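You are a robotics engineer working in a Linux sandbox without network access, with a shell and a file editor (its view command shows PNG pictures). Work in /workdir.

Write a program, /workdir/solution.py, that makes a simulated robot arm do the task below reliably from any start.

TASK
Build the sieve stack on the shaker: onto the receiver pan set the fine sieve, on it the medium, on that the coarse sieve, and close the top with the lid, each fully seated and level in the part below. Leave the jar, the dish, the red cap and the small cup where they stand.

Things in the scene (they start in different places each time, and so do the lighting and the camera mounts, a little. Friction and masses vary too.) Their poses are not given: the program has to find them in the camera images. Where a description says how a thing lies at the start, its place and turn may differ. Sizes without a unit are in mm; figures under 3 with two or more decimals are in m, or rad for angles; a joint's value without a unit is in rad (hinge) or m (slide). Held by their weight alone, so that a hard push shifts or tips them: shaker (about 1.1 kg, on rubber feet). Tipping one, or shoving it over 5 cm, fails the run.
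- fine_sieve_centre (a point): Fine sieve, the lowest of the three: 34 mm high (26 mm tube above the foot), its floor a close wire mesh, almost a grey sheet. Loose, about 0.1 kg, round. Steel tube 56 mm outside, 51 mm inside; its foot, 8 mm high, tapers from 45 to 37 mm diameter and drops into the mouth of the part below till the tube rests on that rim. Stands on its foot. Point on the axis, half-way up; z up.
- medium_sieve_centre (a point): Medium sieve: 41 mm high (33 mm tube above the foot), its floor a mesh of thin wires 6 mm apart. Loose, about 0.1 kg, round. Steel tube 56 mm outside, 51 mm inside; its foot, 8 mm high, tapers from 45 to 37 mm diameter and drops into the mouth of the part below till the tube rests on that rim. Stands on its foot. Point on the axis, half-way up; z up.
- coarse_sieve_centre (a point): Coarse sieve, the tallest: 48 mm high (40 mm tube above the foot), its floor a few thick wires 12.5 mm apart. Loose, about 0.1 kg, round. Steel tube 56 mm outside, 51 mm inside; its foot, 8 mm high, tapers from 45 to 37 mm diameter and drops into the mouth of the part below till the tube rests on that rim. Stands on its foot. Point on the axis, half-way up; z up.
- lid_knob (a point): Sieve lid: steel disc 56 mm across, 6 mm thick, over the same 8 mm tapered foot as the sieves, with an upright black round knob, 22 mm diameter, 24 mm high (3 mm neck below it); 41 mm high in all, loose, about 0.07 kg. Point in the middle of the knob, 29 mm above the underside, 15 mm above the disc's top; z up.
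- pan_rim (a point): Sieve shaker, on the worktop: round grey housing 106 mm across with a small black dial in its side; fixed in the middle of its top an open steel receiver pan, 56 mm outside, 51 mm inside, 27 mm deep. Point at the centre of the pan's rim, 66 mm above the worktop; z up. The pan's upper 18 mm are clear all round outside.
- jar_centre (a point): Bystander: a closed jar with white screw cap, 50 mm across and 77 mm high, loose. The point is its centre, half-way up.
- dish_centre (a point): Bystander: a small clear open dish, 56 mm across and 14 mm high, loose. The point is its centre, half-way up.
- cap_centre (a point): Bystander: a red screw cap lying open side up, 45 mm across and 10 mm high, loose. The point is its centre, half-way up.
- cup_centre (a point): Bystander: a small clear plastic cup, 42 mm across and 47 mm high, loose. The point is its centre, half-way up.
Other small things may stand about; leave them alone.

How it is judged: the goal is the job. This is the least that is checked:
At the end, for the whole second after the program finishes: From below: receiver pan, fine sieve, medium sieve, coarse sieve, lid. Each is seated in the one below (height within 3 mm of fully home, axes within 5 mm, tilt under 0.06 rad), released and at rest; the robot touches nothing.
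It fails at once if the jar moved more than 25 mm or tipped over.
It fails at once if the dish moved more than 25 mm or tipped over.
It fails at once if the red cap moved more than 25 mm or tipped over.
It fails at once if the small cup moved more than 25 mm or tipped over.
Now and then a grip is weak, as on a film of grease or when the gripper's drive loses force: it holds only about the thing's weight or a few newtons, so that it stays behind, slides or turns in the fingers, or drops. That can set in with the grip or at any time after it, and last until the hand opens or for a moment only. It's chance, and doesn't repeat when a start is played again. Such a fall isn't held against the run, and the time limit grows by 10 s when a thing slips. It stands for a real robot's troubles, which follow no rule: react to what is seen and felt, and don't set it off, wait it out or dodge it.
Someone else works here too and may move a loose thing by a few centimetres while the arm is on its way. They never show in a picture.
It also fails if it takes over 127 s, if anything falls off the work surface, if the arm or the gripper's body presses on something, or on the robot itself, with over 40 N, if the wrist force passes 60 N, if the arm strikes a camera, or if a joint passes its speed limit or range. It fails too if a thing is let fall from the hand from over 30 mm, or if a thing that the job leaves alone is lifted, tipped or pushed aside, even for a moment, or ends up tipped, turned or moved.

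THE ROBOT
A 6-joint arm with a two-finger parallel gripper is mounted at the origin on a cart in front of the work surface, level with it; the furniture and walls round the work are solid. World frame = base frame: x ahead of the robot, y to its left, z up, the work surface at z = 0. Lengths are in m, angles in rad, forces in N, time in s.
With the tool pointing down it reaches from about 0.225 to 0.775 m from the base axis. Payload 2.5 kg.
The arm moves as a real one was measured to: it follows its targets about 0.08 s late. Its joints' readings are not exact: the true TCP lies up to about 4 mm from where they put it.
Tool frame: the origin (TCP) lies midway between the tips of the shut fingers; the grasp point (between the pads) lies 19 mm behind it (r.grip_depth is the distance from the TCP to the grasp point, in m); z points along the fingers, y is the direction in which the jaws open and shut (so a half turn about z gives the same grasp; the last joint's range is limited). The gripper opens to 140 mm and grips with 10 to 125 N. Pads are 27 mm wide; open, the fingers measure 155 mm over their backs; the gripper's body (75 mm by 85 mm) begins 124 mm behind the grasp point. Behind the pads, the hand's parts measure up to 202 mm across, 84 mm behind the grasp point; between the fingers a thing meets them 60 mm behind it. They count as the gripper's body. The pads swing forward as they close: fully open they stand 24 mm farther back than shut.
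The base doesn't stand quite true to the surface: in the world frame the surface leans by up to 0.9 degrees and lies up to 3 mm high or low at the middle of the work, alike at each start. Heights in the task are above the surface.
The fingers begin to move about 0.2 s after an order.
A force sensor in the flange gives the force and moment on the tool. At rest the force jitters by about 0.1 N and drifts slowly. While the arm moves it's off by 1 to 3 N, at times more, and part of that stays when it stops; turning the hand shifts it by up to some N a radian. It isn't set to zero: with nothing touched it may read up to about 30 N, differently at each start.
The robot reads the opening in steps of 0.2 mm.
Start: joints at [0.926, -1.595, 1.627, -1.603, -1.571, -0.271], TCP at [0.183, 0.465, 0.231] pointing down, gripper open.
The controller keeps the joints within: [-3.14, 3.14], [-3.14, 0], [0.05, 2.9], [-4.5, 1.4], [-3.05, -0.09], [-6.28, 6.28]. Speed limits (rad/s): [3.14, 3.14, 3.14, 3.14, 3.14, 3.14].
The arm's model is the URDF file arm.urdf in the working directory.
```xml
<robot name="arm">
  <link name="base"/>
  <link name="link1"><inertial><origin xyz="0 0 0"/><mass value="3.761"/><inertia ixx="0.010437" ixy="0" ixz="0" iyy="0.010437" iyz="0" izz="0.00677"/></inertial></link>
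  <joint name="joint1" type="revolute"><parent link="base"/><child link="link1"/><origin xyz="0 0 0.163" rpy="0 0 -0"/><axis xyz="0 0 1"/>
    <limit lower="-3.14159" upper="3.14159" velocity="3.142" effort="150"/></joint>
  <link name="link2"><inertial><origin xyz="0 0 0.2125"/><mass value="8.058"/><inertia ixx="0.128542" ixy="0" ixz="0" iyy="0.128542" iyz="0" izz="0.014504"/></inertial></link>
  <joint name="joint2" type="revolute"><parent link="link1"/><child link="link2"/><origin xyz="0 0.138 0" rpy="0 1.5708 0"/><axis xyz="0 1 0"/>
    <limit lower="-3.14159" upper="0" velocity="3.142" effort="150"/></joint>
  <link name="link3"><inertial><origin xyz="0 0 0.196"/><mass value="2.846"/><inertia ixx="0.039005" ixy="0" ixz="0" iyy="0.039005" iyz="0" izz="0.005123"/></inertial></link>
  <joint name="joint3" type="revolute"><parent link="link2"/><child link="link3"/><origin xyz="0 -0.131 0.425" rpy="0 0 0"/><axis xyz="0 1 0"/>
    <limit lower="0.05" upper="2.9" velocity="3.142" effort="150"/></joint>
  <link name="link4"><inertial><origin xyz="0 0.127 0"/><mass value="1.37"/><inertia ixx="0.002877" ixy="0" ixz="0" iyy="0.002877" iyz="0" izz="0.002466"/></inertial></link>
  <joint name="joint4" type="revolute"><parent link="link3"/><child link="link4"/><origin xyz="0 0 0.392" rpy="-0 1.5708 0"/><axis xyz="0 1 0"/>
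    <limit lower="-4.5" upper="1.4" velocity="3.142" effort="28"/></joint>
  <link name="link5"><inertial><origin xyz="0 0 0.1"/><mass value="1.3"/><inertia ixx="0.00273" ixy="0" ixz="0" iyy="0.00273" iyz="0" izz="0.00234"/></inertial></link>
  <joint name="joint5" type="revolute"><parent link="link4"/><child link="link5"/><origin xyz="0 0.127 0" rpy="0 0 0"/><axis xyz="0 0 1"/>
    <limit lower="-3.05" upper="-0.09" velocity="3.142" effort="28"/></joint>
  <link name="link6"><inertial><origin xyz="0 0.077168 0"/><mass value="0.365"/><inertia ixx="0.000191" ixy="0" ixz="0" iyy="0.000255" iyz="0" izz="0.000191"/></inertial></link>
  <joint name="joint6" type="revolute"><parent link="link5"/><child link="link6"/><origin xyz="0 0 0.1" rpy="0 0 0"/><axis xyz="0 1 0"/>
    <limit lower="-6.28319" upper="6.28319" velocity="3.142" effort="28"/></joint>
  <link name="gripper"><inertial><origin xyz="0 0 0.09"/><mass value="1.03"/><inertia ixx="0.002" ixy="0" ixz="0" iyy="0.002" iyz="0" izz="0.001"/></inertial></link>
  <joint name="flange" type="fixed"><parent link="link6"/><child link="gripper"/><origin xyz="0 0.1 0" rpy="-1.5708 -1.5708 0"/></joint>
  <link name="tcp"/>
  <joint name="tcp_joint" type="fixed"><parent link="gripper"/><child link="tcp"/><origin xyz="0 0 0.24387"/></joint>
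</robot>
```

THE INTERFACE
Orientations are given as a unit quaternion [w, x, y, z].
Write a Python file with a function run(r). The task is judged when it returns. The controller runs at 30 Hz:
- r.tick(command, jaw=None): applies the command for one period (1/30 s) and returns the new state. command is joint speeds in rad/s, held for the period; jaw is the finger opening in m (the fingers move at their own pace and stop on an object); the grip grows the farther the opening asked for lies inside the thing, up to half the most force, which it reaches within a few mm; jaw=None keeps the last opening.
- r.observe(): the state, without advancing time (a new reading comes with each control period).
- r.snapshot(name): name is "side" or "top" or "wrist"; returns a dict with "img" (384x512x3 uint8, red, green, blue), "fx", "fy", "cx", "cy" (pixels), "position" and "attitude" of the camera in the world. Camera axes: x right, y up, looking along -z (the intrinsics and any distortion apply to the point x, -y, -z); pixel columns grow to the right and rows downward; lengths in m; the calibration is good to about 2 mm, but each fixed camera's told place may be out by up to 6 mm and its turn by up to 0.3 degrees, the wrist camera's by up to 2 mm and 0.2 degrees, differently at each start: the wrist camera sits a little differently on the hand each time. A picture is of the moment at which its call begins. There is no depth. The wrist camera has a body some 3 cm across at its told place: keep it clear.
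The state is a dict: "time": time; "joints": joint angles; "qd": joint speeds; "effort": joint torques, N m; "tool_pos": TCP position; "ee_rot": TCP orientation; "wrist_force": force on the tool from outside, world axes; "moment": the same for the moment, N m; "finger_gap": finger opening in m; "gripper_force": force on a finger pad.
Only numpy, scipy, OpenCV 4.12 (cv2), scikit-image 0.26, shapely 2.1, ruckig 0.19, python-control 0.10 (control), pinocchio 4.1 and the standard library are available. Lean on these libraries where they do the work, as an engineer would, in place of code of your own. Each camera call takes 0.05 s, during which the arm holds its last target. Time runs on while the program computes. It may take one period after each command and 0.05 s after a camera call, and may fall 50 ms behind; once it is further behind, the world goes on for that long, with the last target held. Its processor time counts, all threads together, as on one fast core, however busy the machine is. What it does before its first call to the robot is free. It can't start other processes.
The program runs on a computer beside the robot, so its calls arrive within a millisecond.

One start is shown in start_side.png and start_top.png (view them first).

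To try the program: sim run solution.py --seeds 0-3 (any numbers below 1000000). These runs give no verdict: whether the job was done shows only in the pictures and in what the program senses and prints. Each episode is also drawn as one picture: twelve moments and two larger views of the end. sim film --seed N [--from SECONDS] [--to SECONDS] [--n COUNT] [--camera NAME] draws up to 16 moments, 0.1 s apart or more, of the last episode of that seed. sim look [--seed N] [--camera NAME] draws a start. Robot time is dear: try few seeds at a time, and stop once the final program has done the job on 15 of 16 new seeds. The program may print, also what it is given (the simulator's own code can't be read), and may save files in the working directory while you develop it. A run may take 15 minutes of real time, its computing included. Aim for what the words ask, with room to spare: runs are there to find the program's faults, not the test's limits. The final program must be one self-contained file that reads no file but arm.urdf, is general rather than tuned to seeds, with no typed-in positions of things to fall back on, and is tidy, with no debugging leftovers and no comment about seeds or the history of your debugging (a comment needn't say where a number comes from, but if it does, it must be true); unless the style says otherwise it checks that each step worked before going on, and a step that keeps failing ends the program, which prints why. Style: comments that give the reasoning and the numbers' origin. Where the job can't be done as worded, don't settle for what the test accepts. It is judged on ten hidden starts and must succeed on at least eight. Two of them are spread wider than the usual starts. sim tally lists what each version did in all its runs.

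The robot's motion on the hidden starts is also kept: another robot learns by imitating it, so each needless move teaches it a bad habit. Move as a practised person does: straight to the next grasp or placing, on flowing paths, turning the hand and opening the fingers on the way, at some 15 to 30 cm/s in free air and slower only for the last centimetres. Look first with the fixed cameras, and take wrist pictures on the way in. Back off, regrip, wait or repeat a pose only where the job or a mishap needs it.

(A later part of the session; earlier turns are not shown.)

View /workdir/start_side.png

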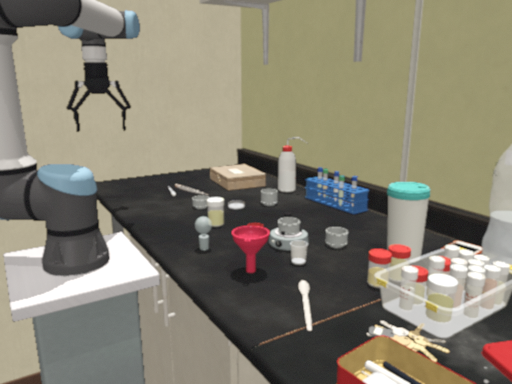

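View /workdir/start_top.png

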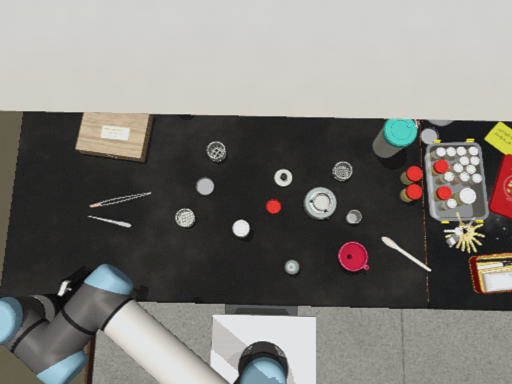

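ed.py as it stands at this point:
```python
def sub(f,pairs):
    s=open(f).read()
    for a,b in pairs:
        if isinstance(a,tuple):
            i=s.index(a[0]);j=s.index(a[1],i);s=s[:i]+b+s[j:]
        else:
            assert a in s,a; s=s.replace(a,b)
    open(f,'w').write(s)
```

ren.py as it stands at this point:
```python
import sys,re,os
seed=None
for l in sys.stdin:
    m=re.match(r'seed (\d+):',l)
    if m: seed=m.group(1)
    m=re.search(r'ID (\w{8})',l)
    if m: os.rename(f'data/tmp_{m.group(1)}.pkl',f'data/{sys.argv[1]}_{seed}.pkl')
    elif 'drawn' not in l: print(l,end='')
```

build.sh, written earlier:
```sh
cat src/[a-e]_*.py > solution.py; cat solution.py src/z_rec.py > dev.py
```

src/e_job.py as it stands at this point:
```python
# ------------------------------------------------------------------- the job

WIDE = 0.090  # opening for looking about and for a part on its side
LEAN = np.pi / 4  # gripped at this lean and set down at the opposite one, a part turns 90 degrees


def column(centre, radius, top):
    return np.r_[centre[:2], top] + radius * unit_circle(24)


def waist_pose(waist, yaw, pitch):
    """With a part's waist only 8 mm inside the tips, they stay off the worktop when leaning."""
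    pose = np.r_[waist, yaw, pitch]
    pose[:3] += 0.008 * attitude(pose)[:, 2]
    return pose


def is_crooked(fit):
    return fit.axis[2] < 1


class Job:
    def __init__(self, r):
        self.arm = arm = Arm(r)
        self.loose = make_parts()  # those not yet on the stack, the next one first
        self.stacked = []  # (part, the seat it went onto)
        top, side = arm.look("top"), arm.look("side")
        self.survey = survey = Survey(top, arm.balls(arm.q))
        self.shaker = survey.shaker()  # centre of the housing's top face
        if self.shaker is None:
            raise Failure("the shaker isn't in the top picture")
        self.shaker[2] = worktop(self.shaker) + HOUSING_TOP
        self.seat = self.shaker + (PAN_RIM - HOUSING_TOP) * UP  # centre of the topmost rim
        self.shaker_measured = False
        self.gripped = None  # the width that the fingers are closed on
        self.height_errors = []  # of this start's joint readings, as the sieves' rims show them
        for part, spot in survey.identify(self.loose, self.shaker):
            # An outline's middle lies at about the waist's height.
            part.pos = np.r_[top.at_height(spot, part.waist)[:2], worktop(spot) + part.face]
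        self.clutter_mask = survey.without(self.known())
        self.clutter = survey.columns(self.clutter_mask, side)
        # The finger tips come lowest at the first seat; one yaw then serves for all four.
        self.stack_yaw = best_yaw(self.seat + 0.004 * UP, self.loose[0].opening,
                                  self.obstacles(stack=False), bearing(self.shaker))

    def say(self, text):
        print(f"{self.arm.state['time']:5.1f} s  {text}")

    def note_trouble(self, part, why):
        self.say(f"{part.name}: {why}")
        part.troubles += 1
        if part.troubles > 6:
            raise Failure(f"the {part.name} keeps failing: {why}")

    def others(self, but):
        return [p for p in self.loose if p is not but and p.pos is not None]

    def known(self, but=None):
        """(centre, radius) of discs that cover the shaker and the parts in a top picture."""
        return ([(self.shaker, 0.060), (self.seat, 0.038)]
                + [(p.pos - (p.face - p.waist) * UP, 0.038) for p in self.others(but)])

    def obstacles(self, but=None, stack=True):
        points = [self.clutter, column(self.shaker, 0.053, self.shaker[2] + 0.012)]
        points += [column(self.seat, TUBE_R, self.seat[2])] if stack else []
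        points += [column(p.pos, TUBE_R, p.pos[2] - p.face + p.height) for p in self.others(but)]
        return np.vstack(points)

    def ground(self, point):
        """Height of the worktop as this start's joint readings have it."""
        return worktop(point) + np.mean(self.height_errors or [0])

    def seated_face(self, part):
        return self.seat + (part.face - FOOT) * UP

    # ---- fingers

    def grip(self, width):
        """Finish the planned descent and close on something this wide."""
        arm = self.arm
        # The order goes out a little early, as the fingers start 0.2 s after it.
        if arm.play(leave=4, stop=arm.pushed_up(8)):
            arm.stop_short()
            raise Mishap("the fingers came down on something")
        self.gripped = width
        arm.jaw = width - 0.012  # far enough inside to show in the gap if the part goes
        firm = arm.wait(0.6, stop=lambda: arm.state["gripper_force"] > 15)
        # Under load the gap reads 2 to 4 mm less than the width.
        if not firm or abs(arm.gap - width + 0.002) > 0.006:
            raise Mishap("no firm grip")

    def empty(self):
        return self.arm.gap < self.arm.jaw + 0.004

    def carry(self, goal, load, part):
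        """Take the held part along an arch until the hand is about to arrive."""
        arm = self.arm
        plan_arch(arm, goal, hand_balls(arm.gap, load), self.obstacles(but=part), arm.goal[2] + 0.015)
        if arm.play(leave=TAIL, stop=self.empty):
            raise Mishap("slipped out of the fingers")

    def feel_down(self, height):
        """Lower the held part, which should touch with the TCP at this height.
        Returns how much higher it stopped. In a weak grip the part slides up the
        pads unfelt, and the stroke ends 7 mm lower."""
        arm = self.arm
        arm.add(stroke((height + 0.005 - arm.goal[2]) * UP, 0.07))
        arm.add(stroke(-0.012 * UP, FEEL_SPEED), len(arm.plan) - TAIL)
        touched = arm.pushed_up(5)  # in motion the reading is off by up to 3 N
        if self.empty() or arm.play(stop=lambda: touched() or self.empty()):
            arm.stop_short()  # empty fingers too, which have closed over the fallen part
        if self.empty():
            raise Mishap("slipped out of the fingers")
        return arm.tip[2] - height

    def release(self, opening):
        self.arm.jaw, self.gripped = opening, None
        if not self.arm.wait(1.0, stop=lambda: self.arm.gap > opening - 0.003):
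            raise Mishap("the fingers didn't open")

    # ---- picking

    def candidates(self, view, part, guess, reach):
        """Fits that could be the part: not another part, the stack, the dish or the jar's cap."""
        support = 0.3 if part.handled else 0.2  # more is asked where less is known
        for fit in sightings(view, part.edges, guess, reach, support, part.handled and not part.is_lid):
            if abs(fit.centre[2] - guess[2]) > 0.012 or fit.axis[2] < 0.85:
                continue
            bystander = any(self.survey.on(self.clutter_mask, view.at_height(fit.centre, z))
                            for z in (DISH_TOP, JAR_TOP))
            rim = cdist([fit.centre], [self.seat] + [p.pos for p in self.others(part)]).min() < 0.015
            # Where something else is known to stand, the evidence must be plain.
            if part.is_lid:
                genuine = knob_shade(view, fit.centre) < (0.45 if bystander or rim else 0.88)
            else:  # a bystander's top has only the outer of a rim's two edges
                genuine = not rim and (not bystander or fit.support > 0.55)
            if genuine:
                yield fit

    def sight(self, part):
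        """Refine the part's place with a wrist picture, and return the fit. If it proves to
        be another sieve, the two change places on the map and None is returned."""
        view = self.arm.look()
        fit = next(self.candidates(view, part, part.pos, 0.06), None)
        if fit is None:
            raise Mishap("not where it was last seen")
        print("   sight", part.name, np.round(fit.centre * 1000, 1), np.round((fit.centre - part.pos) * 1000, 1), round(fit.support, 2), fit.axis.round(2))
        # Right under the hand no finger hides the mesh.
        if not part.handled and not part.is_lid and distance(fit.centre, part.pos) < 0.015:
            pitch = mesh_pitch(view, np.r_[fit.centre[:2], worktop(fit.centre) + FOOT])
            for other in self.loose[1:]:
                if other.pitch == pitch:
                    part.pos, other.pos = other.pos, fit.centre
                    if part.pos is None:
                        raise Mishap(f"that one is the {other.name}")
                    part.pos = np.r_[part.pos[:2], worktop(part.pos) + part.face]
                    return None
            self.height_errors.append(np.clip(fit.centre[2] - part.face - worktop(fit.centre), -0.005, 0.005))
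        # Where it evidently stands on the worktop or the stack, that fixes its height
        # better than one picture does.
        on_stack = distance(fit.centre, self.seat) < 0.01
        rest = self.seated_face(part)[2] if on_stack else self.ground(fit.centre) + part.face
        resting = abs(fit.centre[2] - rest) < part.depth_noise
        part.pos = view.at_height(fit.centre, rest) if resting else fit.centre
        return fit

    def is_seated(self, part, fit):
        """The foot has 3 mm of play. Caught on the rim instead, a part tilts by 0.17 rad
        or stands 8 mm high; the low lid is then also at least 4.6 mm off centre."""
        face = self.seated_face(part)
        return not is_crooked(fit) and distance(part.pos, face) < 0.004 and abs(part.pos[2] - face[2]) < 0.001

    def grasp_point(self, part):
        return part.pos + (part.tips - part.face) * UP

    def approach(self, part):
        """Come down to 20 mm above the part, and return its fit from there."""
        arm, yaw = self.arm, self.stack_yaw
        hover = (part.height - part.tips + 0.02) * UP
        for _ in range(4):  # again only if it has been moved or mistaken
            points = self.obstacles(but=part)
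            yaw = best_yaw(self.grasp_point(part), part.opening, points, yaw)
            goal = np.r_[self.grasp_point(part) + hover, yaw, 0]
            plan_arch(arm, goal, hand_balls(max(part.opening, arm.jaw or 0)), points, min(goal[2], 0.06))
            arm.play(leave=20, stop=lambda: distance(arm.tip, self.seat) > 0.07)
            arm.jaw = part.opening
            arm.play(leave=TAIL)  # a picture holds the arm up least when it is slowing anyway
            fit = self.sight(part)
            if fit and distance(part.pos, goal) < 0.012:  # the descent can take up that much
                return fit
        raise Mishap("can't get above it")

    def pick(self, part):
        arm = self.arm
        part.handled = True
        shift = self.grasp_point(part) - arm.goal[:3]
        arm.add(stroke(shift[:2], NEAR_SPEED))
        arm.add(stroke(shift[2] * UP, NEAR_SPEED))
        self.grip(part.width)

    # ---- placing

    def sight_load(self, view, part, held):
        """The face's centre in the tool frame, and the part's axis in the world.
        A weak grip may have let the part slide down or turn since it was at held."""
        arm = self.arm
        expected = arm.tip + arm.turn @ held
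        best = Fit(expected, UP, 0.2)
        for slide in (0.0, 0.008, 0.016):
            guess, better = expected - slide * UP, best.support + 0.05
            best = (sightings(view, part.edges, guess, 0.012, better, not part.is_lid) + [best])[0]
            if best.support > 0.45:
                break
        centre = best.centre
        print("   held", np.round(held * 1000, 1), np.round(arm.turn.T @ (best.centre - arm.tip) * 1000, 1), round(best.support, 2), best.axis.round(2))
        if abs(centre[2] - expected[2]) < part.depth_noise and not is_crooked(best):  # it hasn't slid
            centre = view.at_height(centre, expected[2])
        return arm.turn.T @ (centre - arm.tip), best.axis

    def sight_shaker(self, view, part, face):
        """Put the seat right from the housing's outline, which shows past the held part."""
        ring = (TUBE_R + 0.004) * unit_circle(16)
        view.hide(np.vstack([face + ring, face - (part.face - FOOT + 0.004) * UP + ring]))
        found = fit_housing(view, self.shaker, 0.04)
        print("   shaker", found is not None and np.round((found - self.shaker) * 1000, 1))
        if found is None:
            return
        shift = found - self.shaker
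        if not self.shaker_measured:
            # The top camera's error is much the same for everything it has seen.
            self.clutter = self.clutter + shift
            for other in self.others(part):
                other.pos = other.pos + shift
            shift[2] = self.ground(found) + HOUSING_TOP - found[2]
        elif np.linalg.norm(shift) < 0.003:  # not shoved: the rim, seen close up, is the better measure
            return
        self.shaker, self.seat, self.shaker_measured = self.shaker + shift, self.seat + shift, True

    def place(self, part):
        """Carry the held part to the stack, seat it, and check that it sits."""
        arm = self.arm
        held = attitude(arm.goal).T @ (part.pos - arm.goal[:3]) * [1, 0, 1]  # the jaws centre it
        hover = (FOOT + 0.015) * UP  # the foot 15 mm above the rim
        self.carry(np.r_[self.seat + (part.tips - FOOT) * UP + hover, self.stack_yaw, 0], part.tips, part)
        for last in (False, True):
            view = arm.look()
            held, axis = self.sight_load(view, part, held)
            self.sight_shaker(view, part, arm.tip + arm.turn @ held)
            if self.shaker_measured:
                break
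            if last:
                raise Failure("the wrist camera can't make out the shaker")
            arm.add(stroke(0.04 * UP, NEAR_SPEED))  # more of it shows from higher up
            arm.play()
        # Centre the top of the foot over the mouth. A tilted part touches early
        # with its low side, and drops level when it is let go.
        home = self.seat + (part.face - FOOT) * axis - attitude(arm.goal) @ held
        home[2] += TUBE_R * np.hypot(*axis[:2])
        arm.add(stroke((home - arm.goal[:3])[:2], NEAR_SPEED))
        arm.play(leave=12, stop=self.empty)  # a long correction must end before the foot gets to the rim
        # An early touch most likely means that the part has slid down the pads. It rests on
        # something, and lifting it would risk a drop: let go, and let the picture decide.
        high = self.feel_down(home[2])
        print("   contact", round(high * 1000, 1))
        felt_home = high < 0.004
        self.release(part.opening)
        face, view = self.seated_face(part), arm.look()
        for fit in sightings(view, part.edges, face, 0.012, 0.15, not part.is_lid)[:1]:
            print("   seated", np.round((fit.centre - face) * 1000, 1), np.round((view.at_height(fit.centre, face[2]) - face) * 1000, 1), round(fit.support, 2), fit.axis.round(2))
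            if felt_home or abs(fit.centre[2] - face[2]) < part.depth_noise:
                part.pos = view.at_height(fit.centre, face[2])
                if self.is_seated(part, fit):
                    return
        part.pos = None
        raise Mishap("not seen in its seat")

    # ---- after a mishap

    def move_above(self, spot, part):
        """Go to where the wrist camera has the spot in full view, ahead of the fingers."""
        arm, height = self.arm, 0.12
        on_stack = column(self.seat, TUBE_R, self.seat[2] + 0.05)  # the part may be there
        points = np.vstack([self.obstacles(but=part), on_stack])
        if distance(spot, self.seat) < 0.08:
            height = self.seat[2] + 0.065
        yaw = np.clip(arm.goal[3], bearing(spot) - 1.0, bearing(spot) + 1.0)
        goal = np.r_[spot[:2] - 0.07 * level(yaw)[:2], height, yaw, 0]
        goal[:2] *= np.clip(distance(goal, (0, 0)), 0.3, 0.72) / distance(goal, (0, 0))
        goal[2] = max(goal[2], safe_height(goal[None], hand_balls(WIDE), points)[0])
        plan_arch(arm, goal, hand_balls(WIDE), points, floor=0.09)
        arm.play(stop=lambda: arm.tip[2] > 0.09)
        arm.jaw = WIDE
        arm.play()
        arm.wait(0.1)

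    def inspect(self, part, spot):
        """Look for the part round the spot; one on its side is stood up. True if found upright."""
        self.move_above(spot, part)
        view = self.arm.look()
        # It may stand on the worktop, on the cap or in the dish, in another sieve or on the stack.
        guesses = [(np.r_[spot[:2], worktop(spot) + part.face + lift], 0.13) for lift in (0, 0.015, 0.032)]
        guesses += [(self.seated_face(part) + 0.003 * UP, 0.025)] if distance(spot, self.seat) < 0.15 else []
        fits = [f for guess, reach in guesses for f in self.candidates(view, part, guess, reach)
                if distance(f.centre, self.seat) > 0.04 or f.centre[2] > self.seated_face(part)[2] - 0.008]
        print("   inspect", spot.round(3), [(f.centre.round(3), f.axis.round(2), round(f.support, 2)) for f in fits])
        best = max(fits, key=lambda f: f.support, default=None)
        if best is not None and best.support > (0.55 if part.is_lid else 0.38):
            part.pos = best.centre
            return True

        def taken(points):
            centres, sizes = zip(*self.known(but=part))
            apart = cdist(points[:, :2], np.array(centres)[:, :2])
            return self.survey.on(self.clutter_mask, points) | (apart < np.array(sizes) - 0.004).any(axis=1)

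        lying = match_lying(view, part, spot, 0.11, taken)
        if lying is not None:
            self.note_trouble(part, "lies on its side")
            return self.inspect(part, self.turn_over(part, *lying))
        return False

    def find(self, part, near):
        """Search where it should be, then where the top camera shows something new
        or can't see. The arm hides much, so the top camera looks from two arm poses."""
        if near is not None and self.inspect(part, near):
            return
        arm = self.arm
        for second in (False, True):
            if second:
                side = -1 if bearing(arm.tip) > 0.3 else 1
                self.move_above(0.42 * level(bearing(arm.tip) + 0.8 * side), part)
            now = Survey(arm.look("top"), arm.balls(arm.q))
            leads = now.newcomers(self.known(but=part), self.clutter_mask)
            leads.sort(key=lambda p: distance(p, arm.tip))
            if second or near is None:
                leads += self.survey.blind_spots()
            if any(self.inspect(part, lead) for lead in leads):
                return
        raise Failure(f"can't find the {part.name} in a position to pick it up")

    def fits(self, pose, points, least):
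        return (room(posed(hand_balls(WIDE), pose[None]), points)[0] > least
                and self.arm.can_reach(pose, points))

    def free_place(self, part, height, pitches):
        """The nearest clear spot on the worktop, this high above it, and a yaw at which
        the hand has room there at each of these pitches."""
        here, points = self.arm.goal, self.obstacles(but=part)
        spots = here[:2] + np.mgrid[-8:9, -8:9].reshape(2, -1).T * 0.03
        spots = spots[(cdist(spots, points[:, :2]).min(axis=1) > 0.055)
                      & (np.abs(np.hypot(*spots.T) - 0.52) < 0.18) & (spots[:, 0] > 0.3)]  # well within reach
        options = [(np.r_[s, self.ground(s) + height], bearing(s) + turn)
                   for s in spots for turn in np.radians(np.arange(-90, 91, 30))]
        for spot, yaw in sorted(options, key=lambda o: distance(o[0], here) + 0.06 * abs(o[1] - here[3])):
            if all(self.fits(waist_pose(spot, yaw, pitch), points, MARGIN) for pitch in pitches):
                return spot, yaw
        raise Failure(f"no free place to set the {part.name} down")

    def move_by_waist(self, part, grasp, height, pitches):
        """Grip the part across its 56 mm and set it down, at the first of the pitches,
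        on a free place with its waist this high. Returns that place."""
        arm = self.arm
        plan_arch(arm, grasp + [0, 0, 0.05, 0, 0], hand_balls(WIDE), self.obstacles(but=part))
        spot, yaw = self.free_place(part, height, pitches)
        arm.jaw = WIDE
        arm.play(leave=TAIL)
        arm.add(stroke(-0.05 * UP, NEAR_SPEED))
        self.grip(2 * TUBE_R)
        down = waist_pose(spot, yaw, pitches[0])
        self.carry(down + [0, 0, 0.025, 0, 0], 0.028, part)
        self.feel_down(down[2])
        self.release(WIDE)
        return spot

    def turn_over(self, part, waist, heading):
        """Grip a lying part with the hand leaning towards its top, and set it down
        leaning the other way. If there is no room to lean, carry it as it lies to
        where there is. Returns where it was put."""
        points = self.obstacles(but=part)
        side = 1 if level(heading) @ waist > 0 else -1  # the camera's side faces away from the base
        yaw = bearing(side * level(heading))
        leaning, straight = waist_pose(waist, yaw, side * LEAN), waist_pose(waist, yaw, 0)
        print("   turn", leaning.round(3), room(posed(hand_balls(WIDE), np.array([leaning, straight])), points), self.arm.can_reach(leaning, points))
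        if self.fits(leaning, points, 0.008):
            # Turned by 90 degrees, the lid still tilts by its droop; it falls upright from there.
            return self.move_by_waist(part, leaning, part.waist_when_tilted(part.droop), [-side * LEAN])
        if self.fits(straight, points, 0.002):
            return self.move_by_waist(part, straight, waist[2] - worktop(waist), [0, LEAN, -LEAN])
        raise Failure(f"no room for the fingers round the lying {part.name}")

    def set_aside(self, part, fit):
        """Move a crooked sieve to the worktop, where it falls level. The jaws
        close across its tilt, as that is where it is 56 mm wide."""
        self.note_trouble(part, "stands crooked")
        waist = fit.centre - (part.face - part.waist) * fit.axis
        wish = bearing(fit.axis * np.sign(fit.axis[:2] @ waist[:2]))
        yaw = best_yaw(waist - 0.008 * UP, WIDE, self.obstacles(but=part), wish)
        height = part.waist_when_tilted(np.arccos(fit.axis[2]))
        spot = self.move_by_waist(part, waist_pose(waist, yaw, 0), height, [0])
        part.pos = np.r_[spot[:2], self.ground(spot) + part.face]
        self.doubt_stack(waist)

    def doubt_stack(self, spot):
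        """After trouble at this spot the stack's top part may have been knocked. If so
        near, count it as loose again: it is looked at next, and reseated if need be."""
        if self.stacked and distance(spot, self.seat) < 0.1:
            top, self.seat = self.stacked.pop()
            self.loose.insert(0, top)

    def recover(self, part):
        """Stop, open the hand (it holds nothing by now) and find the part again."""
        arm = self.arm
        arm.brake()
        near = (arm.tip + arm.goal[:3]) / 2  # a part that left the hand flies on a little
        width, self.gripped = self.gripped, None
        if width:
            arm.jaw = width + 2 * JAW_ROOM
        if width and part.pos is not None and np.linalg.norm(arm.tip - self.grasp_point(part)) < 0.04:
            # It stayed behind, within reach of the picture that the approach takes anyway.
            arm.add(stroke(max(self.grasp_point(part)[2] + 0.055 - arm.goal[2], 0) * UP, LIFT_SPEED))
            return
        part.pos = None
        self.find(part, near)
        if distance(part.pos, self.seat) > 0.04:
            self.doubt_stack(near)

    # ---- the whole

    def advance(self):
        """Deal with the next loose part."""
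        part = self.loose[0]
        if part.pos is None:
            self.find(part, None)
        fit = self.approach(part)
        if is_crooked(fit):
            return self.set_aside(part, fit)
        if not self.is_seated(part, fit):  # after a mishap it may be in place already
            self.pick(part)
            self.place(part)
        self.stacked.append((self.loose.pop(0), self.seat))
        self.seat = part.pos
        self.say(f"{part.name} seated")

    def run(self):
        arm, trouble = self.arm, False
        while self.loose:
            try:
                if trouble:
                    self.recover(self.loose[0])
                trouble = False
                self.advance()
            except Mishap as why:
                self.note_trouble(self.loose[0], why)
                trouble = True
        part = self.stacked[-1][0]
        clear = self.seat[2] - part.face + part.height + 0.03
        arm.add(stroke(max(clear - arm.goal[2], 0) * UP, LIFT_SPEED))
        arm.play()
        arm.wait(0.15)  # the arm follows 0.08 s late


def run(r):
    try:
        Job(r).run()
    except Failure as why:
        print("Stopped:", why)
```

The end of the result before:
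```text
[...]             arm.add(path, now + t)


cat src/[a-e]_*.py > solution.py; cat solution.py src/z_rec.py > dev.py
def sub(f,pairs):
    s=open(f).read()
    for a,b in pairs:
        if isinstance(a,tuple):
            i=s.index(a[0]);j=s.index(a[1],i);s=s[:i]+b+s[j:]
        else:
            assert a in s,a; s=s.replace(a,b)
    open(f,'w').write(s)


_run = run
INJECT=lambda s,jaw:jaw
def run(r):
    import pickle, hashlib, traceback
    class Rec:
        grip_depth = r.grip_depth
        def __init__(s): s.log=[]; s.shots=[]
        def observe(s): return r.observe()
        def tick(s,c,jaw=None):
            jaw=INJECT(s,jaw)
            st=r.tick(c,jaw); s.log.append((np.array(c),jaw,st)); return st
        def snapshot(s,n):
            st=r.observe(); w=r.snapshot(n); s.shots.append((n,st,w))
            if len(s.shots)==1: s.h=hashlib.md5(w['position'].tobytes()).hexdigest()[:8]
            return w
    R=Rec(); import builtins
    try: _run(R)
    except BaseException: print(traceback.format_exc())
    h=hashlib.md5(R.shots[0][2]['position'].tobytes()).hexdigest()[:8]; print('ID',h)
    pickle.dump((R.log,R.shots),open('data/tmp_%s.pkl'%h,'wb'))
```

```bash
cd /workdir && python - <<'E'
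from ed import sub
sub('src/e_job.py',[(("        best = Fit(expected, UP, 0.2)\n","    def sight_shaker"),
'''        best = Fit(expected, UP, 0.0)
        for fit in sightings(view, part.edges, expected, 0.006, 0.2)[:1]:
            best = Fit(view.at_height(fit.centre, expected[2]), UP, fit.support)
            if fit.support > 0.5 and abs(fit.centre[2] - expected[2]) < part.depth_noise:
                break  # plainly where it was gripped
        else:
            # Glare lets odd fits do as well as the true one, so these need clearly more support.
            clear = max(best.support + 0.1, 0.5)
            odd = (f for slide in (0.0, 0.008, 0.016) for f in
                   sightings(view, part.edges, expected - slide * UP, 0.012, clear, not part.is_lid))
            best = next(odd, best)
        print("   held", np.round(held * 1000, 1), np.round(arm.turn.T @ (best.centre - arm.tip) * 1000, 1), round(best.support, 2), best.axis.round(2))
        return arm.turn.T @ (best.centre - arm.tip), best.axis

''')])
E
sh build.sh; sim run dev.py --seeds 3,5,9 | python ren.py r
```

```text
seed 3: ran (25.29 s, 0.07 s of it while the program computed)
  peaks (forces smoothed over 0.04 s; joint_speed as a share of its limit): {'wrist_N': 17.9, 'joint_speed': 0.32}; upsets: ['fine_sieve was moved 25 mm at 1.9 s']
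  printed:
       sight fine sieve [612.9 144.9  29.2] [-15.3  28.4  -0.4] 0.44 [0. 0. 1.]
       sight fine sieve [612.9 144.8  29. ] [ 0.  -0.1 -0.2] 0.54 [0. 0. 1.]
       held [  0.   0. -22.] [  0.2   0.8 -22. ] 0.29 [0. 0. 1.]
       shaker [-2.3  7.2 -0. ]
       contact 1.0
       seated [0.1 0.3 1. ] [-0.3  0.2  0. ] 0.31 [0. 0. 1.]
      6.5 s  fine sieve seated
       sight medium sieve [542.1 198.2  35.3] [ 1.4 -1.5 -0.2] 0.63 [0. 0. 1.]
       held [  0.   0. -28.] [  0.3   0.6 -28. ] 0.47 [0. 0. 1.]
       shaker [0.1 0.  0. ]
       contact 0.9
       seated [-0.1  0.1  0.5] [-0.3  0.1  0. ] 0.52 [0. 0. 1.]
     11.8 s  medium sieve seated
       sight coarse sieve [507.6 -77.8  44.2] [-0.4  1.2 -1.2] 0.54 [0. 0. 1.]
       held [  0.   0. -34.] [  0.    0.5 -34. ] 0.54 [0. 0. 1.]
       shaker [0.4 0.2 0. ]
       contact 0.1
       seated [0.2 0.2 0.9] [-0.2  0.2  0. ] 0.59 [0. 0. 1.]
     16.7 s  coarse sieve seated
       sight lid [363.7 308.9   8.5] [ 1.  -1.8  1.7] 0.9 [0. 0. 1.]
       held [0. 0. 7.] [1.4 0.3 7. ] 0.5 [0. 0. 1.]
       shaker [-0.   0.2  0. ]
       contact 5.7
       seated [-2.6 -0.6 -3.3] [-1.7 -0.5  0. ] 0.43 [0. 0. 1.]
     23.2 s  lid seated
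seed 5: ran (26.57 s, 0.07 s of it while the program computed)
  peaks (forces smoothed over 0.04 s; joint_speed as a share of its limit): {'wrist_N': 11.04, 'joint_speed': 0.42}
  printed:
       sight fine sieve [ 530.8 -106.5   32.1] [1.  6.6 0.4] 0.65 [0. 0. 1.]
       held [  0.   0. -22.] [ -0.4   1.  -22. ] 0.55 [0. 0. 1.]
       shaker [-2.2  1.3 -0. ]
       contact 0.6
       seated [-0.2 -0.1 -0.8] [0.  0.1 0. ] 0.62 [0. 0. 1.]
      7.6 s  fine sieve seated
       sight medium sieve [403.8 174.4  34.5] [ 3.5  2.6 -0.8] 0.64 [0. 0. 1.]
       held [  0.   0. -28.] [  0.2   1.  -28. ] 0.6 [0. 0. 1.]
       shaker [ 0.1  0.  -0. ]
       contact -0.1
       seated [-0.2 -0.2 -1.3] [0.1 0.1 0. ] 0.65 [0. 0. 1.]
     12.4 s  medium sieve seated
       sight coarse sieve [561.1 179.   42. ] [ 1.   3.5 -0.8] 0.83 [0. 0. 1.]
       held [  0.   0. -34.] [  0.    1.1 -34. ] 0.67 [0. 0. 1.]
       shaker [ 0.4  0.3 -0. ]
       contact -0.1
       seated [-0.2 -0.3 -1.6] [0.1 0.1 0. ] 0.73 [0. 0. 1.]
     18.3 s  coarse sieve seated
       sight lid [649.1 120.9   9.8] [6.1 2.7 0.2] 0.99 [0. 0. 1.]
       held [0. 0. 7.] [-0.2  1.5  7. ] 0.58 [0. 0. 1.]
       shaker [ 0.6  0.5 -0. ]
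       contact -0.3
       seated [1.2 1.8 3.7] [0.5 1.  0. ] 0.53 [0. 0. 1.]
     24.4 s  lid seated
seed 9: ran (29.47 s, 0.09 s of it while the program computed)
  peaks (forces smoothed over 0.04 s; joint_speed as a share of its limit): {'wrist_N': 10.97, 'joint_speed': 0.28}; upsets: ['fine_sieve was moved 22 mm at 3.0 s']
  printed:
       sight fine sieve [678.9 -73.8  31. ] [-26.  -11.1  -0.7] 0.74 [0. 0. 1.]
       sight fine sieve [678.1 -73.8  31.3] [-1.   0.  -0.5] 0.74 [0. 0. 1.]
       held [  0.   0. -22.] [  0.4   1.5 -22. ] 0.65 [0. 0. 1.]
       shaker [-10.6   1.1  -0. ]
       contact 1.1
       seated [0.  0.  1.2] [-0.4  0.1  0. ] 0.52 [0. 0. 1.]
      7.1 s  fine sieve seated
       sight medium sieve [494.5 -43.2  37.7] [ 2.1 -2.  -0.2] 0.82 [0. 0. 1.]
       held [  0.   0. -28.] [  0.    1.5 -28. ] 0.64 [0. 0. 1.]
       shaker [ 0.7  0.1 -0. ]
       contact 1.1
       seated [-0.5  0.3 -0. ] [-0.5  0.3  0. ] 0.72 [0. 0. 1.]
     12.4 s  medium sieve seated
       sight coarse sieve [390.6 371.1  40.6] [ 1.  -2.5  0.5] 0.67 [0. 0. 1.]
       held [  0.   0. -34.] [  0.    1.3 -34. ] 0.6 [0. 0. 1.]
       shaker [ 0.8 -0.1 -0. ]
       contact 1.5
       seated [-0.8  0.3  0.1] [-0.8  0.3  0. ] 0.72 [0. 0. 1.]
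     20.9 s  coarse sieve seated
       sight lid [514.7 134.7  11.4] [3.8 0.4 2.4] 0.94 [0. 0. 1.]
       held [0. 0. 7.] [-0.7  1.6  7. ] 0.65 [0. 0. 1.]
       shaker [ 0.7 -0.1 -0. ]
       contact 1.3
       seated [-0.9  0.  -1.8] [-0.4 -0.1  0. ] 0.69 [0. 0. 1.]
     27.3 s  lid seated
3 run
```

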